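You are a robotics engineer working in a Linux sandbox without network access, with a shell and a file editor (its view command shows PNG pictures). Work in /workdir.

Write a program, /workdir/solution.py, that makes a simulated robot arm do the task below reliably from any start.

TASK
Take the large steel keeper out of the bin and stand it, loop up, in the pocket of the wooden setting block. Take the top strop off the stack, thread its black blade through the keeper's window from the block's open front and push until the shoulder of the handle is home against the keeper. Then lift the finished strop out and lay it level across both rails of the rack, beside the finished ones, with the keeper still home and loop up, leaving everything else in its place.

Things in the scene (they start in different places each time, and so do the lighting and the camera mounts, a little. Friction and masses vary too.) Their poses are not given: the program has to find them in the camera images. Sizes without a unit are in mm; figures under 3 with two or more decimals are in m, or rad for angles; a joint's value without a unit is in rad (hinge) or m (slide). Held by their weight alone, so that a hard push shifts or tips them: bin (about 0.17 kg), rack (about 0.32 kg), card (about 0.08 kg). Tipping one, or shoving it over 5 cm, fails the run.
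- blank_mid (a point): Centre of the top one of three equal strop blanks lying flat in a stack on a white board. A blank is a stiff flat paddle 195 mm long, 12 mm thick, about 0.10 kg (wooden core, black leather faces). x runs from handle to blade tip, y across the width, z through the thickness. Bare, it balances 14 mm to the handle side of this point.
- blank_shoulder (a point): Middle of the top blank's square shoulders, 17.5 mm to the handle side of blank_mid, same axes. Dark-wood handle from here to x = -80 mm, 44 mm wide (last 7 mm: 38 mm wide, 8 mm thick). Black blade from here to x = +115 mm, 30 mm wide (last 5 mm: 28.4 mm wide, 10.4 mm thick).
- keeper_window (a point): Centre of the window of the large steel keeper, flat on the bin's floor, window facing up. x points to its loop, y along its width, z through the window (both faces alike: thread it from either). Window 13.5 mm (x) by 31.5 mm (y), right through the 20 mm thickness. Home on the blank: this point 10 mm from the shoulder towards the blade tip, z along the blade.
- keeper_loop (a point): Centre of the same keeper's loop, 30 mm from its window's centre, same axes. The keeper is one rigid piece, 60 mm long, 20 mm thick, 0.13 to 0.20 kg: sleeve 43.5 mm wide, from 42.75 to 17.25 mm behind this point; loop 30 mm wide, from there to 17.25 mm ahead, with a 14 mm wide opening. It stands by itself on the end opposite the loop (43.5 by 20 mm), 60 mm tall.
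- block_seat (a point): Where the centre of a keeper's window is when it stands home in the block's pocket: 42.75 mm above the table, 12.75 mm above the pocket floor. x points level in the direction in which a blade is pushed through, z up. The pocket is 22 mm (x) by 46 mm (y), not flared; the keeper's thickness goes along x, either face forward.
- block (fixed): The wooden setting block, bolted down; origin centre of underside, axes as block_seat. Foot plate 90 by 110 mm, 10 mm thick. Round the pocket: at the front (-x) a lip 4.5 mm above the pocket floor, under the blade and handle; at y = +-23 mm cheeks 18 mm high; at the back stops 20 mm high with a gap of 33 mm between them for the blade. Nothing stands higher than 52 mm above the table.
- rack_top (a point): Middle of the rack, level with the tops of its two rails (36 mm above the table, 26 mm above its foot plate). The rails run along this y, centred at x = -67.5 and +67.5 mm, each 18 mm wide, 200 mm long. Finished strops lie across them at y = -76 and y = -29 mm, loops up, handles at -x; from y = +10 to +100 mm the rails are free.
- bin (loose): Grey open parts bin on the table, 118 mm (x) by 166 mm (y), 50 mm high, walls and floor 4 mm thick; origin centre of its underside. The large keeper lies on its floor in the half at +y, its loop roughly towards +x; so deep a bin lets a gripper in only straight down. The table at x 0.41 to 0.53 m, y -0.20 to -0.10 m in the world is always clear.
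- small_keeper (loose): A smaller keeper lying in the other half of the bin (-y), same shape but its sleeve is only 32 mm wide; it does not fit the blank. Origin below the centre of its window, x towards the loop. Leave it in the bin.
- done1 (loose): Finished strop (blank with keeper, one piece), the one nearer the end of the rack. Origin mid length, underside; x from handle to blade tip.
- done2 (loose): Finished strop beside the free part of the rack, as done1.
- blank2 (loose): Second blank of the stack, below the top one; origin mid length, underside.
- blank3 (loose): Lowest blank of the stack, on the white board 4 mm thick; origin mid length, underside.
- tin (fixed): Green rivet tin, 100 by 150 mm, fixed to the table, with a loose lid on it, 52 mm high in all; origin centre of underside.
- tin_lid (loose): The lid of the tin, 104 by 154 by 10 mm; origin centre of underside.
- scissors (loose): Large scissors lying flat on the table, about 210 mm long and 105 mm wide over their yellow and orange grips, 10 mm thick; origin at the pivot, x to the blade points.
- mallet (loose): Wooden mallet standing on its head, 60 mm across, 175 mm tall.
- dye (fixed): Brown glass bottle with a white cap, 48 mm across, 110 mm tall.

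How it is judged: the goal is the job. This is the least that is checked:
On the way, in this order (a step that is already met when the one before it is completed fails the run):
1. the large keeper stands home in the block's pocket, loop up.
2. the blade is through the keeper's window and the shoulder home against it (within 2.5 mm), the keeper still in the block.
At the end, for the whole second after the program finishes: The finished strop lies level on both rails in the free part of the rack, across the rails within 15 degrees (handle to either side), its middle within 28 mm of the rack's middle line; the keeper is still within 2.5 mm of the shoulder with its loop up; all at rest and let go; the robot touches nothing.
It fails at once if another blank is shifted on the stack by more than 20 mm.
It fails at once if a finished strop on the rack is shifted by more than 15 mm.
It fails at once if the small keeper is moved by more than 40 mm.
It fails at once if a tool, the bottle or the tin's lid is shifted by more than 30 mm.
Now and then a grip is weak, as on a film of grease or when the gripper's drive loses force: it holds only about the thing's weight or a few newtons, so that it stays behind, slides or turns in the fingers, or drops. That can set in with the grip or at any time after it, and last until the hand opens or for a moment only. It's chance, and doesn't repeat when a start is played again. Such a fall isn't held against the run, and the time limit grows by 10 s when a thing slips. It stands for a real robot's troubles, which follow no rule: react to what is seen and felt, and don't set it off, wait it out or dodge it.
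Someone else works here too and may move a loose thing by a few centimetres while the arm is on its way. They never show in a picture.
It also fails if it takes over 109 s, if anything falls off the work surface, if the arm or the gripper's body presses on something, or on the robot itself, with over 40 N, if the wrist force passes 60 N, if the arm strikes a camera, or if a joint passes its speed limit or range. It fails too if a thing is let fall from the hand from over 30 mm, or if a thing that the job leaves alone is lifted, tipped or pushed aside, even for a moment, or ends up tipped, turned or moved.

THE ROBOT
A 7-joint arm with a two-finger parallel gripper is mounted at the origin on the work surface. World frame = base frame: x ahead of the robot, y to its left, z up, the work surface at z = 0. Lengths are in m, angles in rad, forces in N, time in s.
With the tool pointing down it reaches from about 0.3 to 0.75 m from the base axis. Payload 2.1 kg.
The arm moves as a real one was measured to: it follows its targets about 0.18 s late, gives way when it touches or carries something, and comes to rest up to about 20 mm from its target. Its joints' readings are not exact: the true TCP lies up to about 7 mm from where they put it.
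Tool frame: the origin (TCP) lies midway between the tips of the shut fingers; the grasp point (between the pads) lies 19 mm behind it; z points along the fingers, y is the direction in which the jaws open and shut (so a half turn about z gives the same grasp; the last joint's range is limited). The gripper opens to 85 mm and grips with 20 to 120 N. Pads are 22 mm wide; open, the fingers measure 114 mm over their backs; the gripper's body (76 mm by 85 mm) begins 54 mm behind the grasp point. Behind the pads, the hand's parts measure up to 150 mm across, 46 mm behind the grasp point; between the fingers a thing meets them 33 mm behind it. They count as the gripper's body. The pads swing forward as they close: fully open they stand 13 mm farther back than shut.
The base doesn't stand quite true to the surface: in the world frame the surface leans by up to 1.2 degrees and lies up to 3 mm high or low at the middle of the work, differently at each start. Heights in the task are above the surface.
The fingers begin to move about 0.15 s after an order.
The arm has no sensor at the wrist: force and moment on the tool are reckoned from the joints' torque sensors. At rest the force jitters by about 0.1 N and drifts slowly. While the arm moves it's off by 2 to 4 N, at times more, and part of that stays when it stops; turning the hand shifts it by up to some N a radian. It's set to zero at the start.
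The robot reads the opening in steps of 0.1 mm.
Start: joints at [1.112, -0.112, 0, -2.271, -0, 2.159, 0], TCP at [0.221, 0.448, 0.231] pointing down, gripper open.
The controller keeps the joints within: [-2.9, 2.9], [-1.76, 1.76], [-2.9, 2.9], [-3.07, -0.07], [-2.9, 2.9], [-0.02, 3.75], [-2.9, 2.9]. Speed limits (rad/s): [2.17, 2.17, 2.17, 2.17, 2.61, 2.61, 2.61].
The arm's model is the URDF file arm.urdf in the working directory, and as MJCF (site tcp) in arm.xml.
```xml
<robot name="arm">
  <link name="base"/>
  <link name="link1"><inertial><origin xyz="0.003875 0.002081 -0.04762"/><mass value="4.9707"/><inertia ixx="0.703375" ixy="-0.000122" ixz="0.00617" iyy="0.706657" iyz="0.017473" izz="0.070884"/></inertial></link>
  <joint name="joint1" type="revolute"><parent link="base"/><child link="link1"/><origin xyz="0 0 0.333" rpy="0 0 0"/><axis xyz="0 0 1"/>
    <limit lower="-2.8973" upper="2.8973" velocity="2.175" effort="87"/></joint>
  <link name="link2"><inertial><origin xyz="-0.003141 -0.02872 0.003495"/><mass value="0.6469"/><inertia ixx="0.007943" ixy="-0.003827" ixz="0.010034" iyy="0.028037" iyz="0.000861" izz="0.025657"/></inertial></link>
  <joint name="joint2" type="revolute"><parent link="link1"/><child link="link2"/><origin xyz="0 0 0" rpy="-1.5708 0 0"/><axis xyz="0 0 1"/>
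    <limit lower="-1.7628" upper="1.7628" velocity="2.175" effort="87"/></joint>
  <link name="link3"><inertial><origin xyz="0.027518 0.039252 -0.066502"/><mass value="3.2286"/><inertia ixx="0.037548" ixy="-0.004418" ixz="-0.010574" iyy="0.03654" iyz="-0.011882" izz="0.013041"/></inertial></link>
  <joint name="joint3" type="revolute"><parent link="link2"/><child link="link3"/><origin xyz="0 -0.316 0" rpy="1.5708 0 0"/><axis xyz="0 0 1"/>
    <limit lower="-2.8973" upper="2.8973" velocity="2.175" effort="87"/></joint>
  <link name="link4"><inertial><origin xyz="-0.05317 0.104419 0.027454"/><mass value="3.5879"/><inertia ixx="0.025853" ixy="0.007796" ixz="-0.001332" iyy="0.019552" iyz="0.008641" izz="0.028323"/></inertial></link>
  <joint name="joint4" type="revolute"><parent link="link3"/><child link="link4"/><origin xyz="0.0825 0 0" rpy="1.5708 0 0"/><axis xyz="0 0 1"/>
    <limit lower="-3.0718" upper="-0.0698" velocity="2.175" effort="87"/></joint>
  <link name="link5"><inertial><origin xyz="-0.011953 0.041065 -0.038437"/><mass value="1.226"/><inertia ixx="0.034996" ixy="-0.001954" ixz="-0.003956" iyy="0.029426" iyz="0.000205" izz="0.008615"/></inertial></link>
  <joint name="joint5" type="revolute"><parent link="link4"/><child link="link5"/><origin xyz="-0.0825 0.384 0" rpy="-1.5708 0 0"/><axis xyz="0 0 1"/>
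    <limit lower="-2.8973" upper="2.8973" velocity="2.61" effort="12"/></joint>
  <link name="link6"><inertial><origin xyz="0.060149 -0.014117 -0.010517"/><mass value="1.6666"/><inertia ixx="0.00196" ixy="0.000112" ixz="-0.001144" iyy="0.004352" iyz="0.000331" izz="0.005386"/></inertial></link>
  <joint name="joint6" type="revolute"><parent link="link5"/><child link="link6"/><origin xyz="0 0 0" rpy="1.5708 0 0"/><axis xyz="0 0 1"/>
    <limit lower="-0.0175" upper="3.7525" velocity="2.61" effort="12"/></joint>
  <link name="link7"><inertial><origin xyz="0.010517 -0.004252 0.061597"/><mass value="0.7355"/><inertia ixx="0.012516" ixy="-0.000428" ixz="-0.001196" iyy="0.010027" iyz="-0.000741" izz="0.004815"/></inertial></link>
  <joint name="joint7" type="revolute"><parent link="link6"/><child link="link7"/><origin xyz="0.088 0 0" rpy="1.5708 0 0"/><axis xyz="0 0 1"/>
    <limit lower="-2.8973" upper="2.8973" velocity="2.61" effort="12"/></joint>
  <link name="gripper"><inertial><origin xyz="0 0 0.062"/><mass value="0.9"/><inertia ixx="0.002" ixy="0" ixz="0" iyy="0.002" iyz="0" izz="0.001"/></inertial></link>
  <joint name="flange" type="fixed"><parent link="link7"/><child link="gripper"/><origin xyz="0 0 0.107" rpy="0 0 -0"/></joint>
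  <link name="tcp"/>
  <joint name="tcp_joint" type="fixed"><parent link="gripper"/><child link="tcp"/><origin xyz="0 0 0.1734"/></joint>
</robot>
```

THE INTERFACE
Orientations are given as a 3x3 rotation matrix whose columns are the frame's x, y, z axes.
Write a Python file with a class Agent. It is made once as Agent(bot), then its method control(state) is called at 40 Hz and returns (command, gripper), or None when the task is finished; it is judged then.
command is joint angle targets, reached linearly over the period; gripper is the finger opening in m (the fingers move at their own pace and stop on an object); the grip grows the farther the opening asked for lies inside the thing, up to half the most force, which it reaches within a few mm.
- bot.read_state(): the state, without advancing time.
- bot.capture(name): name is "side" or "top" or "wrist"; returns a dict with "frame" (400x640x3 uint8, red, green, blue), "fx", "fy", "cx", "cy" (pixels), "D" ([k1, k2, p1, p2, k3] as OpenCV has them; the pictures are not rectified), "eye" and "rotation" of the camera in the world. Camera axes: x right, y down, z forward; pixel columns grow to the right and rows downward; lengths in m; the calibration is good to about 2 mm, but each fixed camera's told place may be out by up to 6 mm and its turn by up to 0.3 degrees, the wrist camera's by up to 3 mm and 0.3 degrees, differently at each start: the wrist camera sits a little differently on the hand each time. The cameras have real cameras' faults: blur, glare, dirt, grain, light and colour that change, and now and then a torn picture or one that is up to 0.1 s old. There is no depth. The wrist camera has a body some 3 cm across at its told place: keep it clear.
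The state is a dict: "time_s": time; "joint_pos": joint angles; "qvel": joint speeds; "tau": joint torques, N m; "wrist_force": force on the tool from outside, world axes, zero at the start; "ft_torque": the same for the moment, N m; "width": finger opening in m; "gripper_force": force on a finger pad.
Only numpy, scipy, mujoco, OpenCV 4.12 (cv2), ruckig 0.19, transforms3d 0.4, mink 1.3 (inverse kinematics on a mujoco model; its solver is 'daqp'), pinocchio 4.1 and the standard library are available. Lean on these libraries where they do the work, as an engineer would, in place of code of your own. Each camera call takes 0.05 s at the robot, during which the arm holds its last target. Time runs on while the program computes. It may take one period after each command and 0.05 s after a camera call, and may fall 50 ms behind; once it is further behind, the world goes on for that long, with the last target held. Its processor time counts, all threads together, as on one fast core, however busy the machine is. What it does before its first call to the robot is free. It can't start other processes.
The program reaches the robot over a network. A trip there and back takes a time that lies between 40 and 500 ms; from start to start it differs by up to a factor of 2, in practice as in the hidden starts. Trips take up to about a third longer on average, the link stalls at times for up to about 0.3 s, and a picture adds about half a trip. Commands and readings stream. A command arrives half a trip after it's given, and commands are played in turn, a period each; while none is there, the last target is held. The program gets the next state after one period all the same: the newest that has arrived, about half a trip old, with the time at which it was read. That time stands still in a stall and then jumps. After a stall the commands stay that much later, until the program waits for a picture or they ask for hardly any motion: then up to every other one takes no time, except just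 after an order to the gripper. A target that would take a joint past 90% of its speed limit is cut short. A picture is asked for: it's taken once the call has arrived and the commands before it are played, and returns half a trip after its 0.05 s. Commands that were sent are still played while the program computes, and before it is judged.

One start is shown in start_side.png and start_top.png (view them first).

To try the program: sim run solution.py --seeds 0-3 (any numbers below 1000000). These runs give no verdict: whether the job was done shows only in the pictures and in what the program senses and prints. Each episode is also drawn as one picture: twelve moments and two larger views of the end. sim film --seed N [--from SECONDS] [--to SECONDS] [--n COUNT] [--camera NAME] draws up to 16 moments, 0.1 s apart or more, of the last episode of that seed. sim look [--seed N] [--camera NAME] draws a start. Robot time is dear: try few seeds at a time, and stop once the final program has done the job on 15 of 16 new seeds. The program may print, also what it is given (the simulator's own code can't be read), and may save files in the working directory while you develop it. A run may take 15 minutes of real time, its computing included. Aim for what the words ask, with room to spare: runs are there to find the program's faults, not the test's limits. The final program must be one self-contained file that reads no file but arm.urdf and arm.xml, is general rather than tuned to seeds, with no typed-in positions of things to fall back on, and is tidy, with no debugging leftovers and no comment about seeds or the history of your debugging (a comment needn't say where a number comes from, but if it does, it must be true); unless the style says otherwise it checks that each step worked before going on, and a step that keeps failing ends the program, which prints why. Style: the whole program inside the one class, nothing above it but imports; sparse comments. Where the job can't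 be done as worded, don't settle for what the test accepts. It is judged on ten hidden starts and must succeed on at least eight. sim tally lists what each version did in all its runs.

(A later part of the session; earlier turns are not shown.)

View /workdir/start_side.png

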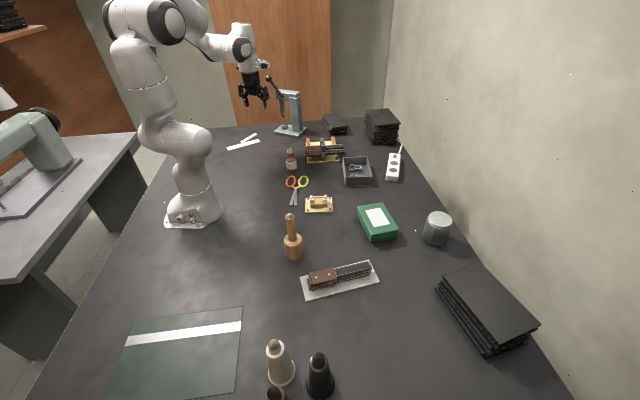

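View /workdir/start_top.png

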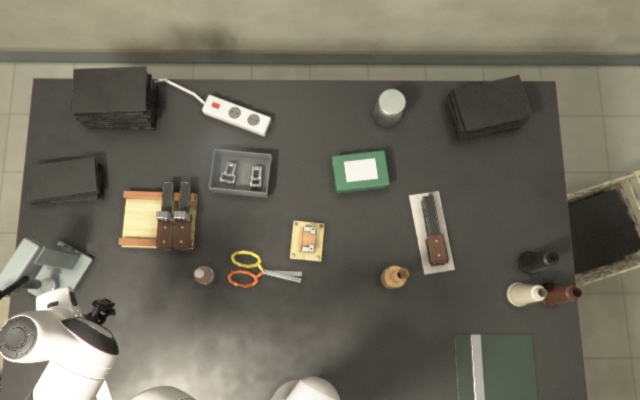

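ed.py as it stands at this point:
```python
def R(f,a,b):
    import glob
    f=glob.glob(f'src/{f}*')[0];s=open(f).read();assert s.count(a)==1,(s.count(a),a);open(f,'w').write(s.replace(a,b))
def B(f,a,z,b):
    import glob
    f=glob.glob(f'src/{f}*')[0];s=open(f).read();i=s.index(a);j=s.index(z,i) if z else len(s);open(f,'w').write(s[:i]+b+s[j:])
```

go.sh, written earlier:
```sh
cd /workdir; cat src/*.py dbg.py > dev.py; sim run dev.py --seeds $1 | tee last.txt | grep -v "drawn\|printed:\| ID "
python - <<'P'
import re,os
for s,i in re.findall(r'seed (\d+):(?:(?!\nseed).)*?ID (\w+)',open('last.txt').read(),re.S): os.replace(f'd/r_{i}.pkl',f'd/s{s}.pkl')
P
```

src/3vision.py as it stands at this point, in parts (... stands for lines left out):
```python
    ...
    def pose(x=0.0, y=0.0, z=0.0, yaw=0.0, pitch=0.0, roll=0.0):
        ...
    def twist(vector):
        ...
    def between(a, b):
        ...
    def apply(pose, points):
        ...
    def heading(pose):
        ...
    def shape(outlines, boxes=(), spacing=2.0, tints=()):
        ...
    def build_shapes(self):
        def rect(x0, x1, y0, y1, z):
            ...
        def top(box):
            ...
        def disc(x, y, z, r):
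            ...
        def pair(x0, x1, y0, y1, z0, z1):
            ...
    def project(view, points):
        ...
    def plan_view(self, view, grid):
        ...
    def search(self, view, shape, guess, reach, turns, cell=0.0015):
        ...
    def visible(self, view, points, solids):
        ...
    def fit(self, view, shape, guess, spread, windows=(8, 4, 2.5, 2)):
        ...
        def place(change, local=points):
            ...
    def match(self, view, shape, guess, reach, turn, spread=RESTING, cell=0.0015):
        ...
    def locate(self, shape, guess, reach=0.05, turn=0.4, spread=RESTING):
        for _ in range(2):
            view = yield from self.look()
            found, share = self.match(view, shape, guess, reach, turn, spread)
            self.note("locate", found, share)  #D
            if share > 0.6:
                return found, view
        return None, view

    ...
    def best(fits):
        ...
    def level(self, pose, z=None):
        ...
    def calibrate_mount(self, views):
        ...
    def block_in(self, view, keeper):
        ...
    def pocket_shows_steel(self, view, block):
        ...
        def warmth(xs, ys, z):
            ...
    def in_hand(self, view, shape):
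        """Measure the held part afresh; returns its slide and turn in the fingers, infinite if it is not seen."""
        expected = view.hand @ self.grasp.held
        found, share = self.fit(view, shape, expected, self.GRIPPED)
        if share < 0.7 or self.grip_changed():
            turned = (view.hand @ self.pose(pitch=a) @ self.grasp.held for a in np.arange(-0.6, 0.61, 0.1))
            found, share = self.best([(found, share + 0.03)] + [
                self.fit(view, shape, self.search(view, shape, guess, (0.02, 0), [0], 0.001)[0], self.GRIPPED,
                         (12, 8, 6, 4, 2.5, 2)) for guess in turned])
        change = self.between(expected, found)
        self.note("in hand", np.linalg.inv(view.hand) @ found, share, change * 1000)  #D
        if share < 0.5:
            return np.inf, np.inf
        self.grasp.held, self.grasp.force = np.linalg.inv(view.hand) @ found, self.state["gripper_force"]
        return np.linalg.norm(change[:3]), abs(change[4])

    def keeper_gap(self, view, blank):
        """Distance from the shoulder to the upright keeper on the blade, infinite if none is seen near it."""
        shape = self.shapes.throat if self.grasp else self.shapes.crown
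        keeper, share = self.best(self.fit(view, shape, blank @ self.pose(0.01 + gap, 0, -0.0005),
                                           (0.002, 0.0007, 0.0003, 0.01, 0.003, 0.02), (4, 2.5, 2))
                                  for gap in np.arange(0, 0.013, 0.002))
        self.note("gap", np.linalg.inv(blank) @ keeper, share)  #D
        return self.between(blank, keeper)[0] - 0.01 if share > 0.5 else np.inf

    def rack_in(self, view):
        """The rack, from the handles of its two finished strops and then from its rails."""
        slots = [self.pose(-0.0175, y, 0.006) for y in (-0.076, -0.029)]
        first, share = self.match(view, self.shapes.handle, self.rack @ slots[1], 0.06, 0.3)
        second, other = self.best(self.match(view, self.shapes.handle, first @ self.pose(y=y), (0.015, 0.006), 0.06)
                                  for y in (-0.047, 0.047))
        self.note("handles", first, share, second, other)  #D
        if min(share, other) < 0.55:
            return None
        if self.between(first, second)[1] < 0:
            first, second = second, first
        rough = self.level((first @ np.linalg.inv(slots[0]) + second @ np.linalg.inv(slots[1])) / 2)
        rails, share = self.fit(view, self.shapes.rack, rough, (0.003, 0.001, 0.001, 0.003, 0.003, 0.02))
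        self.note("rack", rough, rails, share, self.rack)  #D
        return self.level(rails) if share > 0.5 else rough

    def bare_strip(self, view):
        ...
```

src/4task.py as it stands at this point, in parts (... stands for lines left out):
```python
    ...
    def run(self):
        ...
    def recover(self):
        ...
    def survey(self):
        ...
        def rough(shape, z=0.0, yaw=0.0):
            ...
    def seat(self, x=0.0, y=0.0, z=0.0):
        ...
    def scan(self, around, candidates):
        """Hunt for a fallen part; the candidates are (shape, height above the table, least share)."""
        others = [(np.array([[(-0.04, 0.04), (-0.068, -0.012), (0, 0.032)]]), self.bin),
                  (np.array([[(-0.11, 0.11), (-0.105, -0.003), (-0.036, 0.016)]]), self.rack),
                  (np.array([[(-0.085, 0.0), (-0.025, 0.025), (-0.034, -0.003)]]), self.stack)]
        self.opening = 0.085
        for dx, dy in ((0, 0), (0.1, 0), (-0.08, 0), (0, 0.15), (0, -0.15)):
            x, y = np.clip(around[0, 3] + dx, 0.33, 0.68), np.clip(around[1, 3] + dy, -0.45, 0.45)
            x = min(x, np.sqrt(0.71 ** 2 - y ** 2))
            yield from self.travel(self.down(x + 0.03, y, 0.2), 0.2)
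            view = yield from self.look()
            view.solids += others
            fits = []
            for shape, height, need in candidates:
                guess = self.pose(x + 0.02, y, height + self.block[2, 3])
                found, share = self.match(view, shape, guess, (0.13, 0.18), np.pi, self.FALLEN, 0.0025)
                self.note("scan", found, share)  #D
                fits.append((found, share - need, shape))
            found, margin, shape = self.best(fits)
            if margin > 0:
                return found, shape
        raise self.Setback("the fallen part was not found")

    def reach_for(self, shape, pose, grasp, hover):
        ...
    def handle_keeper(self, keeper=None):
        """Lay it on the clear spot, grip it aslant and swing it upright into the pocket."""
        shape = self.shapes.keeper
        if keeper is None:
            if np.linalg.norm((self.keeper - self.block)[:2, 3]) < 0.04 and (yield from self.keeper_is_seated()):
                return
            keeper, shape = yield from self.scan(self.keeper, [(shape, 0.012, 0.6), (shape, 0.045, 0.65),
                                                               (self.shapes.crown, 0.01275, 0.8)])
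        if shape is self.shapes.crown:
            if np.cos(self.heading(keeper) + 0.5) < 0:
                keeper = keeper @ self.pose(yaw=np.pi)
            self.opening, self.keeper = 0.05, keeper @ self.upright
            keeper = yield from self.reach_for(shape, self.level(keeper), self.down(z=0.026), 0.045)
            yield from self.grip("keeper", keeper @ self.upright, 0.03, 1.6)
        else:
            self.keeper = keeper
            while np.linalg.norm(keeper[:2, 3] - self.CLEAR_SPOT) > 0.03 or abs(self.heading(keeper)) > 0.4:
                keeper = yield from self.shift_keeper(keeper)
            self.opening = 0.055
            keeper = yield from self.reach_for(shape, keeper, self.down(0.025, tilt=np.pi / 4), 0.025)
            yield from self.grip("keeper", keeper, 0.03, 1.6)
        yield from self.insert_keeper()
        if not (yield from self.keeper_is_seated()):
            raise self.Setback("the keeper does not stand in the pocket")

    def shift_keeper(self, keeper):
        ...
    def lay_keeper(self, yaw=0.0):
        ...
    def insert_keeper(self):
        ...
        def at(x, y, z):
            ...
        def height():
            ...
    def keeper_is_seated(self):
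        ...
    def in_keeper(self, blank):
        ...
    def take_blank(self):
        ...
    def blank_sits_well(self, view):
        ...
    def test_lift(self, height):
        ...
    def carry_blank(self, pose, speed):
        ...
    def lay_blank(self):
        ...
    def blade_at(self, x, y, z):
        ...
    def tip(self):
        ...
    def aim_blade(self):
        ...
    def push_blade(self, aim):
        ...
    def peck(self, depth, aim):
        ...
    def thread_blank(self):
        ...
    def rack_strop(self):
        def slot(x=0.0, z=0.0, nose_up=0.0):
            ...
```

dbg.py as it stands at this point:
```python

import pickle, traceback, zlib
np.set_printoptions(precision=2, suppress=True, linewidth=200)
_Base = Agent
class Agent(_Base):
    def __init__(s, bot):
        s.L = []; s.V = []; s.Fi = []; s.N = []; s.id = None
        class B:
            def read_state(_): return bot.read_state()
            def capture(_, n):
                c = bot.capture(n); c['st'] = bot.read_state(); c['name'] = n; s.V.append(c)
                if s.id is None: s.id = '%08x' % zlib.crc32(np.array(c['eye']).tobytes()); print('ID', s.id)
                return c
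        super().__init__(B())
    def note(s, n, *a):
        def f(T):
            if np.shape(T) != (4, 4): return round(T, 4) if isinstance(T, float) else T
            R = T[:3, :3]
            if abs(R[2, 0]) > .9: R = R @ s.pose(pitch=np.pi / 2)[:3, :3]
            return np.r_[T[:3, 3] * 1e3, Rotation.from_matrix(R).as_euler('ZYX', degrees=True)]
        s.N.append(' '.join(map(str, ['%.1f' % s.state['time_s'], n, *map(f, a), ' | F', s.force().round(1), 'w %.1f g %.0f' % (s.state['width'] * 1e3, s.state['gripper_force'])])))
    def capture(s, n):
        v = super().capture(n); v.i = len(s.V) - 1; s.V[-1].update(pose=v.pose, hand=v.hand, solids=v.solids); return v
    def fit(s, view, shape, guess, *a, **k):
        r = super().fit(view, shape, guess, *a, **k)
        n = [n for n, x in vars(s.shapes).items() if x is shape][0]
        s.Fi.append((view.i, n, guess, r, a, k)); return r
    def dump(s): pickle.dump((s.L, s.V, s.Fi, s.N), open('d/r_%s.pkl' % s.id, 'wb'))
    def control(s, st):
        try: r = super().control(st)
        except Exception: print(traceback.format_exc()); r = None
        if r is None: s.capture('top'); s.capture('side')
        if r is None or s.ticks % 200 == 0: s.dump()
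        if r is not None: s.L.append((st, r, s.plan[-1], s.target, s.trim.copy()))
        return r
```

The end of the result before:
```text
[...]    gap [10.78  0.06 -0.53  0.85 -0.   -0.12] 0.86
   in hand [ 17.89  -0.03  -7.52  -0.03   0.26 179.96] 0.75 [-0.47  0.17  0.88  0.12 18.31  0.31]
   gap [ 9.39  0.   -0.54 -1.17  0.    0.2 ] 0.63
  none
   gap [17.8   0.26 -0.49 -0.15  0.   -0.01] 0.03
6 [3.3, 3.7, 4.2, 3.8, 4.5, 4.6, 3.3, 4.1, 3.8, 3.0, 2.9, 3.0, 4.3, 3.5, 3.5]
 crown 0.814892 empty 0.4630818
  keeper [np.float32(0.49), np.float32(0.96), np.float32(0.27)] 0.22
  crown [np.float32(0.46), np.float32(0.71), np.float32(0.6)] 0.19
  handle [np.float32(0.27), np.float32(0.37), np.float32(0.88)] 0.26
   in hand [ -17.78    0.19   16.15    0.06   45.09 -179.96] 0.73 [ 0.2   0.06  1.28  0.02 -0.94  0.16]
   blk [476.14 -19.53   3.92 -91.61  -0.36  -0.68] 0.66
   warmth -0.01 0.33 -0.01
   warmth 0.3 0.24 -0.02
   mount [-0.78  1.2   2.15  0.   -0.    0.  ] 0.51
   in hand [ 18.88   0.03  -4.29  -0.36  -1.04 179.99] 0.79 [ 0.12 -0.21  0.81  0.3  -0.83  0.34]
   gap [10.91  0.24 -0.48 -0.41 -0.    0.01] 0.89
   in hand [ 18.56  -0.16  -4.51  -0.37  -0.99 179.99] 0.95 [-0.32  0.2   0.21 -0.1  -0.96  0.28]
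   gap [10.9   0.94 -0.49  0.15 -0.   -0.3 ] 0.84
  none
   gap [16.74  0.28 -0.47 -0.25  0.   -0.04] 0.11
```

```bash
cd /workdir; python - <<'E'
from ed import *
R(3,"if share < 0.7 or self.grip_changed()","if share < 0.58 or self.grip_changed()")
R(3,"share + 0.03)]","share + 0.06)]")
R(3,"        if share < 0.5:\n            return np.inf","        if share < 0.48:\n            return np.inf")
R(3,"if share > 0.6:","if share > 0.52:")
R(3,"0.01 if share > 0.5 else","0.01 if share > 0.4 else")
R(3,"min(share, other) < 0.55","min(share, other) < 0.5")
R(4,"            if share < 0.5:","            if share < 0.42:")
R(4,"                fits.append((found, share - need, shape))","""                standing = abs((found - guess)[2, 3]) < 0.01 and np.linalg.norm((found - self.block)[:2, 3]) > 0.06
                fits.append((found, share - need if standing or shape is not self.shapes.crown else -1, shape))""")
R(4,"0.01275, 0.8)","0.01275, 0.72)")
s=open('dbg.py').read().replace("isinstance(T, float)","isinstance(T, (float, np.floating))").replace("round(T, 4)","round(float(T), 2)");open('dbg.py','w').write(s)
E
cat > nn.sh <<'E'
for s in "$@"; do echo "== $s"; python -c "
import pickle;print('\n'.join(' '.join(n.split('|')[0].split()) for n in pickle.load(open('d/s$s.pkl','rb'))[3]))"; done
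E
sh go.sh 5,7,8,9; sh nn.sh 5 7 8 9
```

```text
seed 5: stopped at 119.01 s: out of time (119.01 s, 4.01 s of it while the program computed)
  peaks (forces smoothed over 0.04 s; joint_speed as a share of its limit): {'wrist_N': 10.11, 'joint_speed': 0.76}
    At 51.4 s: the shoulder is not seen home against the keeper.
    At 62.9 s: the shoulder is not seen home against the keeper.
    At 74.5 s: the shoulder is not seen home against the keeper.
    At 85.6 s: the shoulder is not seen home against the keeper.
    At 97.1 s: the shoulder is not seen home against the keeper.
    At 109.5 s: the shoulder is not seen home against the keeper.
seed 7: ran (127.14 s, 3.63 s of it while the program computed)
  peaks (forces smoothed over 0.04 s; joint_speed as a share of its limit): {'wrist_N': 10.71, 'joint_speed': 0.76}
    At 38.3 s: the blank slipped out of the fingers.
    At 66.8 s: the shoulder is not seen home against the keeper.
    At 78.6 s: the shoulder is not seen home against the keeper.
    At 90.2 s: the shoulder is not seen home against the keeper.
    At 101.9 s: the shoulder is not seen home against the keeper.
    At 113.4 s: the shoulder is not seen home against the keeper.
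    At 125.1 s: the shoulder is not seen home against the keeper.
    Giving up after 7 setbacks, with the keeper's stage at 'seated'.
seed 8: stopped at 129.01 s: out of time (129.01 s, 3.66 s of it while the program computed)
  peaks (forces smoothed over 0.04 s; joint_speed as a share of its limit): {'wrist_N': 13.31, 'joint_speed': 0.79}
    At 56.0 s: the shoulder is not seen home against the keeper.
    At 68.5 s: the shoulder is not seen home against the keeper.
    At 80.6 s: the shoulder is not seen home against the keeper.
    At 92.8 s: the shoulder is not seen home against the keeper.
    At 104.6 s: the shoulder is not seen home against the keeper.
    At 116.7 s: the shoulder is not seen home against the keeper.
seed 9: ran (65.68 s, 4.42 s of it while the program computed)
  peaks (forces smoothed over 0.04 s; joint_speed as a share of its limit): {'wrist_N': 20.15, 'joint_speed': 0.7}
    At 9.2 s: the keeper slipped out of the fingers.
    At 17.4 s: something keeps the hand from its goal.
    At 26.7 s: something keeps the hand from its goal.
    At 35.9 s: something keeps the hand from its goal.
    At 45.1 s: something keeps the hand from its goal.
    At 54.4 s: something keeps the hand from its goal.
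    At 63.7 s: something keeps the hand from its goal.
    Giving up after 7 setbacks, with the keeper's stage at 'loose'.
4 run
== 5
0.1 top [480. 9. 0. -93.44 0. 0. ] [ 633. -186. 0. 3.44 0. 0. ] [465.63 404.09 34. -6.88 0. 0. ] [ 474. -384. 36. -6.88 0. 0. ] [492. 217.5 6. -90. 0. 0. ]
3.2 locate [484.95 6.48 -1.1 -93.24 0.44 0.11] 0.92
4.8 locate [ 627.74 -151.84 12.11 9.63 0.09 -0.02] 0.94
4.8 mount [ 1.06 1.03 -1.51 -0. -0. 0. ] 0.48
6.2 locate [ 629.03 -151.89 13.18 9.78 -0.03 -0.09] 0.79
11.1 in hand [-27.11 -0.17 -3.12 -0.03 -0.16 179.99] 0.7 [ 0.41 0.17 0.68 -0.25 2.42 0.45]
14.8 locate [ 460.94 -150.2 8.71 0.34 0.1 -0.05] 0.68
15.3 depth error 0.97 True
17.2 locate [ 460.74 -152.75 9.94 -0.08 -0.19 0.05] 0.75
23.7 in hand [-17.98 0.23 17.87 -0.01 44.85 179.98] 0.61 [-0.47 -0.23 0.37 -0.2 3.35 0.14]
23.7 block [487.43 7.86 1.94 -93.25 0.33 0.27] 0.72
26.2 in block [-4.98 -0.17 11.23]
27.9 in block [0.88 0.76 1. ]
30.6 seated [486.18 6. 1.51 -93.2 0.19 0.36] 0.79 [ 0.97 -0.48 0.08] 0.77
30.6 warmth 0.05 0.74 0.03
33.0 locate [467.46 402.62 40.74 -5.6 0.15 0.16] 0.85
34.3 locate [466.79 403.25 42.55 -5.6 -0.2 0.28] 0.96
37.7 in hand [ 18.24 -0.22 -5.41 -0.02 -0.17 -179.98] 0.88 [-0.27 0.22 0.86 0.39 1.96 0.27]
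40.2 in hand [ 18.5 -0.03 -4.26 -0.01 0.14 -179.99] 0.87 [ 0.26 -0.19 -1.15 -0.3 -5.51 -0.18]
41.9 touch [ 2.98 -0.13 50.83] 3.68 -0.39
43.7 tip [-19.19 -0.56 -0.36]
44.4 tip [-7.93 -0.58 -0.69]
45.0 stopped [-4.65 -0.3 -0.46]
45.2 freed [-0.48 0. ]
45.8 tip [-2.6 -0.39 0.63]
46.5 tip [17.2 0.12 -0.45]
47.3 tip [51.1 -0.44 0.75]
48.0 tip [101.2 -0.95 -0.17]
48.5 stopped [105.74 -0.51 -0.75]
49.0 in hand [ 18.18 0.06 -7.2 -0.02 1.18 -179.99] 0.83 [ -0.19 -0.09 2.28 -0.01 -18.11 0.3 ]
49.0 gap [10. 0. -0.5 0. 0. 0. ] 0.0
49.0 tip [105.58 -0.58 3.6 ]
49.8 stopped [105.61 -1.22 1.65]
50.3 in hand [ 18.33 0.06 -7.92 -0.03 2.27 -179.99] 0.84 [ 0.17 -0. 0.71 -0.08 -18.91 0.12]
50.3 gap [10. 0. -0.5 -0. 0. -0. ] 0.0
50.3 tip [105.77 -1.05 4.13]
50.9 stopped [105.8 -0.55 1.95]
51.4 in hand [ 18.41 0.01 -8.48 -0.03 3.19 -180. ] 0.91 [ 0.11 0.05 0.56 -0.13 -16.03 0.07]
51.4 gap [10. 0. -0.5 0. 0. -0. ] 0.0
51.4 SETBACK the shoulder is not seen home against the keeper
55.5 locate [487.76 15.29 42.99 -92.73 -0.16 -0.11] 0.75
56.8 locate [487.32 15.64 44.65 -93.34 -0.18 0.12] 0.86
59.3 tip [105.22 0.8 1.24]
60.1 stopped [105.94 1.07 0.08]
60.5 in hand [ 18.89 -0.01 -5.62 -0.01 1.1 179.99] 0.91 [ -0.14 0.01 0.99 -0.13 -19.42 0.18]
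60.5 gap [10. 0. -0.5 -0. 0. 0. ] 0.0
60.5 tip [105.81 1.01 3.23]
61.2 stopped [105.8 0.76 1.57]
61.8 in hand [ 18.92 0.02 -6.5 -0.02 2.01 179.99] 0.85 [ 0.05 -0.03 0.88 -0.11 -15.85 0.15]
61.8 gap [10. -0. -0.5 0. 0. 0. ] 0.0
61.8 tip [105.87 0.46 4.02]
62.4 stopped [105.91 0.92 2.54]
62.9 in hand [ 18.99 -0.03 -6.94 -0.02 2.72 179.98] 0.83 [ 0.09 0.05 0.44 -0.17 -12.47 -0. ]
62.9 gap [10. -0. -0.5 -0. 0. 0. ] 0.0
62.9 SETBACK the shoulder is not seen home against the keeper
66.7 locate [488.14 15.11 43.38 -93.16 -0.16 -0.19] 0.76
68.1 locate [488.15 16.01 44.76 -93.07 -0.26 0.08] 0.83
70.7 tip [104.84 1.69 1.64]
71.4 stopped [105.71 0.77 0.35]
71.9 in hand [ 19.25 -0.03 -5.33 -0.01 1.19 179.99] 0.9 [ 0.16 0.03 0.66 -0.14 -20.89 0.14]
71.9 gap [10. 0. -0.5 -0. 0. -0. ] 0.0
71.9 tip [105.88 0.72 3.33]
72.5 stopped [105.9 0.36 1.53]
73.0 in hand [ 19.27 0. -6.33 -0.01 2.11 179.99] 0.89 [ 0.04 -0.04 1. -0.1 -16.09 0.09]
73.0 gap [10. 0. -0.5 0. 0. -0. ] 0.0
73.0 tip [105.93 0.23 4.1 ]
73.9 tip [105.96 1.15 2.51]
74.0 stopped [105.96 1.15 2.44]
74.5 in hand [ 19.3 -0.02 -6.95 -0.02 2.84 179.98] 0.9 [ 0.06 0.02 0.61 -0.16 -12.85 0.09]
74.5 gap [10. 0. -0.5 0. 0. 0. ] 0.0
74.5 SETBACK the shoulder is not seen home against the keeper
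78.1 locate [488.27 15.11 43.14 -92.95 -0.15 -0.18] 0.77
79.5 locate [488.08 16.02 44.83 -93.1 -0.23 0.16] 0.8
82.0 tip [104.8 1.7 1.6]
82.7 stopped [105.65 0.88 0.33]
83.2 in hand [ 19.2 -0.01 -5.61 -0.01 1.05 180. ] 0.88 [ 0.12 0.01 0.93 -0.07 -18.7 0.2 ]
83.2 gap [10. -0. -0.5 0. 0. -0. ] 0.0
83.2 tip [105.78 0.79 3.32]
83.9 stopped [105.81 0.47 1.91]
84.4 in hand [ 19.35 -0.04 -6.13 -0.02 2.13 179.99] 0.88 [ 0.16 0.02 0.52 -0.15 -18.71 0.19]
84.4 gap [10. 0. -0.5 0. 0. -0. ] 0.0
84.4 tip [105.94 0.26 4.16]
85.1 stopped [105.96 1.09 2.49]
85.6 in hand [ 19.35 -0.04 -6.93 -0.02 2.73 179.98] 0.84 [ 0.03 0.01 0.8 -0.14 -10.56 0.03]
85.6 gap [10. 0. -0.5 0. 0. -0. ] 0.0
85.6 SETBACK the shoulder is not seen home against the keeper
89.4 locate [487.92 15.14 42.39 -93.25 -0.06 -0.11] 0.79
90.8 locate [487.9 15.78 44.58 -93.13 -0.14 0.12] 0.88
93.5 tip [105. 1.48 1.09]
94.2 stopped [105.82 -0.03 0.03]
94.7 in hand [ 18.77 0.09 -5.73 -0.02 0.98 180. ] 0.85 [ -0.18 -0.09 1.22 -0.07 -17.27 0.35]
94.7 gap [10. 0. -0.5 0. 0. -0. ] 0.0
94.7 tip [105.73 -0.21 3.13]
95.3 stopped [105.78 -0.19 1.52]
95.8 in hand [ 18.8 0.11 -6.57 -0.04 1.96 179.99] 0.84 [ 0.05 -0.01 0.84 -0.15 -17.1 0.36]
95.8 gap [10. 0. -0.5 0. 0. -0. ] 0.0
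95.8 tip [105.83 -0.31 4.12]
96.6 stopped [105.85 0.17 2.72]
97.1 in hand [ 18.86 0.09 -7.18 -0.05 2.73 179.98] 0.86 [ 0.08 0.02 0.6 -0.16 -13.53 0.17]
97.1 gap [10. 0. -0.5 0. 0. 0. ] 0.0
97.1 SETBACK the shoulder is not seen home against the keeper
101.2 locate [487.96 15.14 44.23 -93.11 -0.39 -0.11] 0.78
102.6 locate [488.08 16.22 44.97 -92.94 -0.21 0.15] 0.82
105.1 tip [104.6 2.12 1.74]
105.8 tip [114.34 0.89 1.21]
106.0 stopped [114.34 0.92 1.19]
106.5 in hand [ 9.45 0.23 -3.25 -0.06 -2.35 -180. ] 0.9 [-9.4 -0.23 -1.22 0.03 40.03 1.01]
106.5 gap [10. -0. -0.5 -0. 0. 0. ] 0.0
106.5 tip [104.84 0.83 -4.62]
107.4 stopped [104.71 1.85 -1.54]
107.9 in hand [ 9.15 0.13 -2.82 -0.08 -2.59 -180. ] 0.87 [-0.28 0.1 -0.44 0. 4.33 0.36]
107.9 gap [10. 0. -0.5 -0. 0. 0. ] 0.0
107.9 tip [104.82 1.12 -1.65]
109.0 stopped [104.63 2.45 -0.41]
109.5 in hand [ 8.91 0.11 -2.41 -0.09 -3.58 -179.99] 0.9 [-0.22 0.02 -0.42 0.11 17.21 0.21]
109.5 gap [10. 0. -0.5 -0. 0. 0. ] 0.0
109.5 SETBACK the shoulder is not seen home against the keeper
114.0 locate [487.05 14.86 44.66 -93.3 -0.34 -0.1 ] 0.76
== 7
0.2 top [474. 12. 0. -93.44 0. 0. ] [636. 174. 0. 0. 0. 0.] [ 477.53 -385.95 34. -3.44 0. 0. ] [519. 390. 36. 3.44 0. 0. ] [488. 185.5 6. -90. 0. 0. ]
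3.3 locate [480.35 9.69 2.99 -93.94 0.61 0.71] 0.92
4.9 locate [635.18 212.8 23.06 1.29 -0.57 -0.17] 0.9
4.9 mount [-0.23 -0.44 0.8 -0. -0. 0. ] 0.5
6.2 locate [634.3 213.87 23. 1.33 -0.63 -0.33] 0.83
11.3 in hand [-27.97 -0.07 -2.23 -0.01 0.06 180. ] 0.63 [-0.32 0.07 -0.46 -0.05 -2.04 0.18]
16.2 locate [ 459.99 -149.91 10.35 0.46 0.1 -0.02] 0.68
16.8 depth error 1.5 True
18.6 locate [ 460.02 -152.37 12.1 -0.35 -0.47 0.01] 0.94
25.1 in hand [-17.63 0.21 18.48 0.01 44.9 179.99] 0.78 [-0.54 -0.21 0.01 -0.21 2.32 -0.12]
25.1 block [479.85 12.04 4.62 -94.03 0.23 0.43] 0.69
26.9 in block [-4.68 -0. 11.33]
28.6 in block [0.35 0.62 0.99]
31.4 seated [479.01 10.09 4.09 -94.05 0.25 0.65] 0.72 [ 0.26 -0.19 1.07] 0.74
31.4 warmth -0.18 0.31 -0.2
34.2 locate [ 478.33 -391.21 32.33 -7.15 0.01 0.08] 0.95
35.6 locate [ 478.42 -390.05 33.03 -7.02 -0.18 -0.15] 0.94
38.3 SETBACK the blank slipped out of the fingers
41.5 locate [ 477.64 -391.99 32.82 -6.85 -0.07 0.04] 0.92
42.9 locate [ 477.83 -390.72 33.33 -6.68 -0.19 -0.16] 0.98
46.5 in hand [ 18.78 0.21 -2.52 0. -2.18 180. ] 0.93 [ 0.07 -0.21 -1.29 -0.04 37.34 -0.08]
50.0 in hand [ 19.06 -0.06 -0.95 -0.01 -2.68 -179.99] 0.97 [ 0.34 0.27 -1.56 0.2 8.76 0.18]
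51.7 touch [ 3.03 0.91 51.93] 4.66 1.24
54.1 tip [-19.03 0.26 0.18]
54.8 tip [-13.38 0.04 0.07]
55.0 stopped [-13.23 0.05 0.17]
55.8 freed [-0.19 0. ]
56.8 tip [-6.25 0.19 0.46]
57.2 stopped [-5.31 0.27 0.44]
60.3 freed [-0.19 1.1 ]
60.9 tip [2.45 0.07 2.45]
61.7 tip [15.88 0.19 1.14]
62.4 tip [36.69 0.51 1.17]
63.2 tip [89.58 -0.53 2.13]
63.9 stopped [105.2 -0.33 1.07]
64.3 in hand [ 18.6 0.24 -1.15 -0.03 -3.66 -179.99] 0.91 [-0.29 -0.3 -0.33 0.16 12.5 0.47]
64.3 gap [10. 0. -0.5 0. 0. -0. ] 0.0
64.3 tip [104.88 -0.61 -0.82]
65.0 stopped [104.67 0.79 0.02]
65.5 in hand [ 18.58 0.21 -0.94 -0.06 -3.99 -179.98] 0.86 [-0.01 0.03 -0.21 0.07 5.84 0.51]
65.5 gap [10. 0. -0.5 -0. 0. -0. ] 0.0
65.5 tip [104.83 0.03 -0.64]
66.2 stopped [104.73 0. -0.21]
66.8 in hand [ 18.53 0.2 -0.94 -0.09 -4.12 -179.97] 0.91 [-0.05 0.01 0. 0.06 2.21 0.42]
66.8 gap [10. -0. -0.5 0. 0. -0. ] 0.0
66.8 SETBACK the shoulder is not seen home against the keeper
70.8 locate [479.17 18.57 46.95 -94.13 -0.15 0.14] 0.77
72.2 locate [479.27 19.61 47.21 -93.86 0.17 0.12] 0.89
74.8 tip [105.34 0.38 0.57]
75.4 stopped [105.74 0.44 0.13]
76.0 in hand [ 18.37 0.1 -4.07 -0.03 -0.59 -179.99] 0.89 [-0.64 -0.1 -0.28 0.13 9.49 0.51]
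76.0 gap [10. 0. -0.5 -0. 0. -0. ] 0.0
76.0 tip [105.12 0.38 -1.31]
76.6 stopped [104.96 0.97 -0.77]
77.1 in hand [ 18.36 0.06 -3.76 -0.06 -0.89 -179.98] 0.87 [-0.01 0.04 -0.31 0.14 5.15 0.52]
77.1 gap [10. 0. -0.5 0. 0. 0. ] 0.0
77.1 tip [105.08 0.21 -1.47]
78.0 tip [105.1 0.17 -0.63]
78.1 stopped [105.1 0.15 -0.59]
78.6 in hand [ 18.3 0.05 -3.8 -0.08 -1. -179.98] 0.89 [-0.06 0.01 0.04 0.12 1.93 0.38]
78.6 gap [10. 0. -0.5 -0. 0. -0. ] 0.0
78.6 SETBACK the shoulder is not seen home against the keeper
82.5 locate [479.58 18.55 45.67 -94.12 0.17 0.12] 0.81
83.9 locate [479.48 19.59 47.13 -93.98 0.1 0.11] 0.89
86.4 tip [105.34 0.35 0.65]
87.1 stopped [105.73 0.67 0.06]
87.6 in hand [ 18.62 0.14 -4.88 -0.01 -0.23 -179.99] 0.83 [-0.56 -0.14 0.25 0.18 3.47 0.22]
87.6 gap [10. 0. -0.5 -0. 0. 0. ] 0.0
87.6 tip [105.23 0.46 -0.17]
88.2 stopped [105.22 0.44 -0.11]
88.8 in hand [ 18.55 0.1 -4.19 -0.03 -0.8 -179.98] 0.78 [-0.07 0.04 -0.69 0.23 9.9 0.32]
88.8 gap [10. 0. -0.5 0. 0. -0. ] 0.0
88.8 tip [105.12 0.26 -1.86]
89.7 tip [105.13 0.22 -0.55]
89.8 stopped [105.13 0.19 -0.51]
90.2 in hand [ 18.47 0.08 -3.91 -0.05 -1.22 -179.96] 0.79 [-0.07 0.03 -0.28 0.23 7.48 0.38]
90.2 gap [10. -0. -0.5 0. 0. 0. ] 0.0
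90.2 SETBACK the shoulder is not seen home against the keeper
94.2 locate [479.35 18.49 45.6 -94.04 0.17 0.14] 0.82
95.7 locate [479.23 19.51 47.07 -93.97 0.13 0.14] 0.86
98.3 tip [105.45 0.39 0.63]
98.9 stopped [105.78 1.04 0.02]
99.4 in hand [ 18.37 0.14 -4.91 -0.01 -0.15 -179.99] 0.83 [-0.75 -0.14 0.29 0.09 2.08 0.23]
99.4 gap [10. -0. -0.5 0. 0. -0. ] 0.0
99.4 tip [105.16 0.61 0. ]
100.1 stopped [105.17 0.38 -0.02]
100.7 in hand [ 18.27 0.09 -4.04 -0.04 -0.92 -179.99] 0.85 [-0.1 0.06 -0.87 0.17 13.46 0.43]
100.7 gap [10. 0. -0.5 -0. 0. 0. ] 0.0
100.7 tip [105.03 0.46 -2.34]
101.4 stopped [104.88 1.59 -1.17]
101.9 in hand [ 18.22 0.06 -3.98 -0.06 -1.17 -179.98] 0.85 [-0.05 0.02 -0.06 0.11 4.34 0.38]
101.9 gap [10. 0. -0.5 -0. 0. -0. ] 0.0
101.9 SETBACK the shoulder is not seen home against the keeper
105.8 locate [479.48 18.51 46.38 -94.25 -0.01 0.16] 0.79
107.3 locate [479.58 19.53 47.11 -93.98 0.1 0.08] 0.9
109.8 tip [105.4 0.6 0.76]
110.4 stopped [105.81 1.14 0.15]
110.9 in hand [ 18.59 0.15 -5.08 -0.01 -0.15 -179.99] 0.83 [-0.64 -0.15 0.18 0.18 2.15 0.16]
110.9 gap [10. -0. -0.5 -0. 0. -0. ] 0.0
110.9 tip [105.22 0.69 -0.06]
111.6 stopped [105.23 0.5 -0.04]
112.1 in hand [ 18.53 0.09 -4.32 -0.03 -0.79 -179.98] 0.82 [-0.06 0.05 -0.75 0.25 11.18 0.38]
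112.1 gap [10. 0. -0.5 -0. 0. 0. ] 0.0
112.1 tip [105.13 0.56 -2.01]
112.9 stopped [104.91 2.14 -0.88]
113.4 in hand [ 18.47 0.04 -3.99 -0.06 -1.23 -179.96] 0.82 [-0.05 0.06 -0.33 0.23 7.57 0.52]
113.4 gap [10. -0. -0.5 0. 0. -0. ] 0.0
113.4 SETBACK the shoulder is not seen home against the keeper
117.5 locate [479.48 18.48 45.65 -94.01 0.22 0.13] 0.8
119.0 locate [479.34 19.52 47.02 -93.93 0.2 0.11] 0.86
121.5 tip [105.36 0.73 0.47]
122.1 stopped [105.9 0.25 0.12]
122.6 in hand [ 18.37 0.09 -4.04 -0.02 -0.6 -179.99] 0.88 [-0.78 -0.09 -0.31 0.16 10. 0.39]
122.6 gap [10. -0. -0.5 -0. 0. 0. ] 0.0
122.6 tip [105.1 0.17 -1.52]
123.3 stopped [105.05 0.92 -0.77]
123.8 in hand [ 18.28 0.06 -3.75 -0.05 -1.13 -179.98] 0.85 [-0.09 0.03 -0.29 0.13 9.21 0.44]
123.8 gap [10. 0. -0.5 -0. 0. -0. ] 0.0
123.8 tip [105.01 0.56 -1.9 ]
124.6 stopped [104.89 0.68 -1.18]
125.1 in hand [ 18.28 0.06 -3.8 -0.07 -1.05 -179.98] 0.88 [ 0. 0.01 0.05 0.09 -1.38 0.36]
125.1 gap [10. 0. -0.5 -0. 0. 0. ] 0.0
125.1 SETBACK the shoulder is not seen home against the keeper
== 8
0.3 top [465. 15. 0. -86.56 0. 0. ] [645. 162. 0. 0. 0. 0.] [468.63 389.09 34. -6.88 0. 0. ] [ 537. -378. 36. 0. 0. 0.] [500. 213.5 6. -90. 0. 0. ]
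3.5 locate [468.92 14.77 -0.02 -84.64 -0.69 -0.2 ] 0.94
5.3 locate [635.86 199.82 14.93 -2.36 -0.06 -0.02] 0.95
5.3 mount [-2.34 -1.1 0.52 0. -0. -0. ] 0.41
6.7 locate [633.31 201.7 14.18 -2.32 0. -0.04] 0.86
12.2 in hand [ -28.37 -0.51 -3.14 -0.01 0.34 -179.99] 0.74 [-0.71 0.51 0.59 0.1 -7.03 0.11]
16.6 locate [ 459.95 -149.44 10.95 0.25 0.36 0.2 ] 0.68
17.2 depth error 1.46 True
19.1 locate [ 460.3 -152.09 13.91 -0.26 -0.26 -0.04] 0.92
26.0 in hand [-17.25 -0.42 19.1 -0.01 45.12 179.99] 0.73 [-0.73 0.42 -0.73 -0.02 -0.89 0.17]
26.0 block [468.67 18.51 0.9 -84.48 -0.43 -0.06] 0.71
29.1 in block [-4.95 -0.29 10.68]
30.7 in block [1.01 1.22 1.41]
33.8 seated [467.76 16.48 0.93 -84.55 -0.57 0.21] 0.81 [ 0.54 -0.57 0.84] 0.83
33.8 warmth -0.03 0.41 -0.0
36.1 locate [472.96 392.4 37.24 -7.07 0.28 0.31] 0.83
37.6 locate [472.3 393.01 36.68 -7.22 0.32 0.4 ] 0.9
41.0 in hand [ 18.35 -0.18 -5.16 0.03 -0.08 -179.99] 0.89 [-0.31 0.18 0.76 0.24 0.4 -0.48]
43.6 in hand [ 18.32 -0.12 -5.95 0.03 0.15 -179.99] 0.92 [-0.02 -0.06 0.79 -0.09 -4.05 -0.05]
45.5 touch [ 2.86 0.38 51.84] 4.74 1.2
47.2 tip [-19.27 -0.58 0.01]
48.0 tip [-9.75 0.7 -0.28]
48.5 stopped [-6.14 0.82 -0.32]
49.3 freed [-0.57 0. ]
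49.9 tip [-4.35 -0.65 0.57]
50.8 tip [11.61 0.58 0.18]
51.5 tip [34.87 0.69 0.27]
52.3 tip [87.87 0.73 1.03]
52.9 stopped [104.44 0.76 0.58]
53.5 in hand [ 18.55 -0.3 -5.31 0.04 0.09 -179.98] 0.81 [ 0.22 0.19 0.02 0.14 -9.65 -0.21]
53.5 gap [10. -0. -0.5 0. 0. -0. ] 0.0
53.5 tip [104.68 0.84 1.6 ]
54.1 stopped [104.62 0.79 1.05]
54.8 in hand [ 18.69 -0.31 -5.11 0.06 0.15 -179.96] 0.88 [ 0.14 0. -0.2 0.33 -0.92 -0.29]
54.8 gap [10. 0. -0.5 -0. 0. -0. ] 0.0
54.8 tip [104.84 0.37 0.54]
55.4 stopped [104.7 0.93 0.39]
56.0 in hand [ 18.71 -0.34 -5.1 0.08 0.24 -179.94] 0.86 [ 0.02 0.04 -0.01 0.32 -1.6 -0.41]
56.0 gap [10. 0. -0.5 -0. 0. -0. ] 0.0
56.0 SETBACK the shoulder is not seen home against the keeper
60.0 locate [467.01 25.74 44.98 -84.8 0.04 0.14] 0.83
61.5 locate [467.01 26.72 44.78 -84.62 -0.01 0.4 ] 0.89
64.2 tip [105.15 0.66 0.29]
64.9 tip [114.64 0.46 1.6 ]
65.2 stopped [114.66 0.52 1.57]
65.8 in hand [ 9.17 -0.26 -5.16 0.08 0.43 -179.98] 0.9 [-10.03 0.26 0.45 0.34 -7.85 -1.44]
65.8 gap [10. -0. -0.5 0. 0. -0. ] 0.0
65.8 tip [104.62 0.62 2.91]
66.7 stopped [104.8 1.01 1.62]
67.3 in hand [ 9.1 -0.22 -4.18 0.14 -0.21 -179.96] 0.9 [-0.08 -0.05 -0.98 0.43 11.02 -1. ]
67.3 gap [10. -0. -0.5 0. 0. -0. ] 0.0
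67.3 tip [104.77 0.57 -0.9 ]
67.9 stopped [104.47 1.37 -0.49]
68.5 in hand [ 9.08 -0.21 -3.96 0.19 -0.44 -179.93] 0.92 [-0.03 -0.01 -0.22 0.44 4.09 -0.82]
68.5 gap [10. 0. -0.5 -0. 0. 0. ] 0.0
68.5 SETBACK the shoulder is not seen home against the keeper
72.6 locate [467.79 26.05 43.96 -84.49 0.4 0.2 ] 0.85
74.0 locate [467.57 27.05 44.43 -84.45 0.35 0.41] 0.93
76.9 tip [104.91 1.59 -0.67]
77.5 stopped [105.25 1.01 0.68]
78.1 in hand [ 18.44 -0.42 -4.36 0.04 0. -179.99] 0.92 [-0.61 0.42 -0.05 0.24 -0.6 -0.78]
78.1 gap [10. 0. -0.5 -0. 0. -0. ] 0.0
78.1 tip [104.69 1.22 0.54]
78.8 stopped [104.67 1.38 0.42]
79.4 in hand [ 18.42 -0.34 -4.33 0.1 -0.07 -179.97] 0.89 [-0.02 -0.08 -0.03 0.33 1.3 -0.93]
79.4 gap [10. 0. -0.5 0. 0. 0. ] 0.0
79.4 tip [104.7 0.97 0.21]
80.0 stopped [104.66 1.1 0.21]
80.6 in hand [ 18.43 -0.31 -4.29 0.15 -0.08 -179.95] 0.9 [ 0.02 -0.03 -0.03 0.33 0.18 -0.9 ]
80.6 gap [10. 0. -0.5 -0. 0. -0. ] 0.0
80.6 SETBACK the shoulder is not seen home against the keeper
84.7 locate [466.96 25.85 44.9 -84.96 0.07 0.16] 0.79
86.1 locate [467.14 26.79 44.26 -84.61 0.33 0.34] 0.94
89.0 tip [105.05 1.06 -0.82]
89.7 stopped [105.4 0.77 0.68]
90.2 in hand [ 18.26 -0.42 -4.2 0.03 0.03 -179.99] 0.97 [-0.83 0.42 -0.04 0.23 -1.11 -0.58]
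90.2 gap [10. 0. -0.5 0. 0. -0. ] 0.0
90.2 tip [104.76 0.89 0.6 ]
90.9 stopped [104.7 1.37 0.38]
91.5 in hand [ 18.21 -0.37 -4.19 0.07 -0.11 -179.97] 0.93 [-0.05 -0.06 -0.01 0.31 2.35 -0.72]
91.5 gap [10. 0. -0.5 -0. 0. 0. ] 0.0
91.5 tip [104.76 0.94 0.03]
92.1 stopped [104.7 1.03 0.1 ]
92.8 in hand [ 18.21 -0.34 -4.22 0.11 -0.07 -179.95] 0.93 [-0. -0.03 0.03 0.29 -0.64 -0.66]
92.8 gap [10. 0. -0.5 0. 0. -0. ] 0.0
92.8 SETBACK the shoulder is not seen home against the keeper
96.7 locate [467.76 25.92 44.79 -84.48 0.29 0.15] 0.78
98.1 locate [467.71 26.85 44.36 -84.42 0.29 0.35] 0.92
100.8 tip [105.11 1.49 -0.68]
101.5 stopped [105.37 0.9 0.5 ]
102.1 in hand [ 18.46 -0.41 -4.4 0.04 0.04 -179.98] 0.93 [-0.74 0.41 0.07 0.27 -1.14 -0.74]
102.1 gap [10. 0. -0.5 0. 0. 0. ] 0.0
102.1 tip [104.73 1. 0.55]
102.8 stopped [104.69 1.19 0.48]
103.4 in hand [ 18.46 -0.34 -4.35 0.09 -0.03 -179.96] 0.9 [-0. -0.07 -0.05 0.35 1.22 -0.89]
103.4 gap [10. 0. -0.5 0. 0. 0. ] 0.0
103.4 tip [104.74 0.77 0.15]
104.0 stopped [104.66 1.25 0.27]
104.6 in hand [ 18.46 -0.31 -4.37 0.14 -0.01 -179.94] 0.91 [-0. -0.03 0.02 0.34 -0.3 -0.85]
104.6 gap [10. 0. -0.5 -0. 0. -0. ] 0.0
104.6 SETBACK the shoulder is not seen home against the keeper
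108.7 locate [467.01 25.73 44.65 -84.84 0.1 0.16] 0.77
110.1 locate [466.98 26.77 44.44 -84.67 0.31 0.4 ] 0.94
112.9 tip [105.14 0.61 -0.72]
113.5 stopped [105.6 1.2 0.62]
114.2 in hand [ 17.98 -0.43 -4.78 0.04 0.01 -179.98] 0.91 [-1.04 0.43 -0.06 0.29 -0.87 -0.73]
114.2 gap [10. 0. -0.5 0. 0. 0. ] 0.0
114.2 tip [104.69 1.22 0.46]
114.8 stopped [104.68 1.3 0.34]
115.4 in hand [ 17.98 -0.37 -4.7 0.09 -0.07 -179.96] 0.92 [ 0.01 -0.06 -0.07 0.37 1.48 -0.82]
115.4 gap [10. 0. -0.5 0. 0. 0. ] 0.0
115.4 tip [104.71 1. -0.01]
116.1 stopped [104.57 1.15 -0. ]
116.7 in hand [ 17.95 -0.33 -4.72 0.13 -0.15 -179.94] 0.9 [-0.03 -0.04 0.02 0.38 1.34 -0.75]
116.7 gap [10. 0. -0.5 -0. 0. -0. ] 0.0
116.7 SETBACK the shoulder is not seen home against the keeper
120.9 locate [466.98 25.88 44.55 -84.96 0.23 0.16] 0.8
122.3 locate [467.02 26.78 44.3 -84.74 0.34 0.35] 0.95
== 9
0.2 top [492. -18. 0. -86.56 0. 0. ] [660. 162. 0. -6.88 0. 0. ] [471.78 393.13 34. -10.31 0. 0. ] [ 519. -375. 36. 6.88 0. 0. ] [512. 209.5 6. -90. 0. 0. ]
3.3 locate [489.19 -22.11 -0.33 -84.62 -0.77 -0.77] 0.9
5.0 locate [646.11 204.07 12.77 2.7 0.06 -0.04] 0.96
5.0 mount [-0.85 1.53 0.72 -0. -0. 0. ] 0.61
6.4 locate [644.93 203.65 11.99 2.82 0.03 -0.1 ] 0.87
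9.2 SETBACK the keeper slipped out of the fingers
12.0 scan [658.8 205.4 13.32 12.97 1.05 -1.58] 0.95
12.0 scan [658.59 205.24 14.21 12.97 1.58 -2.06] 0.95
12.0 scan [661.78 123.64 22.61 -90.18 3.95 2.48] 0.94
14.0 locate [658.72 207.26 12.17 13.12 0.09 -0.06] 0.88
17.4 SETBACK something keeps the hand from its goal
21.3 scan [661.8 206.7 13.19 11.59 1.11 -1.29] 0.95
21.3 scan [661.6 206.51 14.13 11.57 1.71 -1.98] 0.95
21.3 scan [664.82 124.12 22.31 -91.34 3.28 2.9 ] 0.94
23.3 locate [661.61 208.63 12.11 11.74 -0.03 -0.06] 0.88
26.7 SETBACK something keeps the hand from its goal
30.5 scan [664.95 208.2 13.02 10.25 1. -1.04] 0.96
30.5 scan [664.73 208.01 14.05 10.24 1.67 -1.72] 0.95
30.5 scan [665.01 126.39 24.15 -93.25 4.04 1.95] 0.94
32.5 locate [664.71 210.09 12.01 10.33 -0.1 -0.09] 0.89
35.9 SETBACK something keeps the hand from its goal
39.7 scan [667.75 209.49 13.13 9.08 0.95 -1.37] 0.96
39.7 scan [667.55 209.3 14.06 9.03 1.54 -2.12] 0.95
39.7 scan [666.63 127.64 23.66 -94.36 4.11 2.29] 0.94
41.7 locate [667.55 211.39 12.12 9.19 -0.09 -0.14] 0.91
45.1 SETBACK something keeps the hand from its goal
48.8 scan [670.85 210.83 13.43 7.8 1.22 -1.54] 0.95
48.8 scan [670.65 210.66 14.31 7.79 1.77 -2.15] 0.95
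48.8 scan [669.37 128.02 22.3 -95.31 3.52 3.73] 0.94
50.8 locate [670.66 212.75 12.32 7.92 -0.12 -0.13] 0.86
54.4 SETBACK something keeps the hand from its goal
58.2 scan [673.79 212.24 13.22 6.71 0.98 -1.37] 0.95
58.2 scan [673.59 212.08 14.12 6.7 1.58 -1.99] 0.95
58.2 scan [670.19 129.94 22.97 -96.6 3.91 3.08] 0.91
60.2 locate [673.59 214.16 11.92 6.81 -0.06 -0.12] 0.9
63.7 SETBACK something keeps the hand from its goal
```

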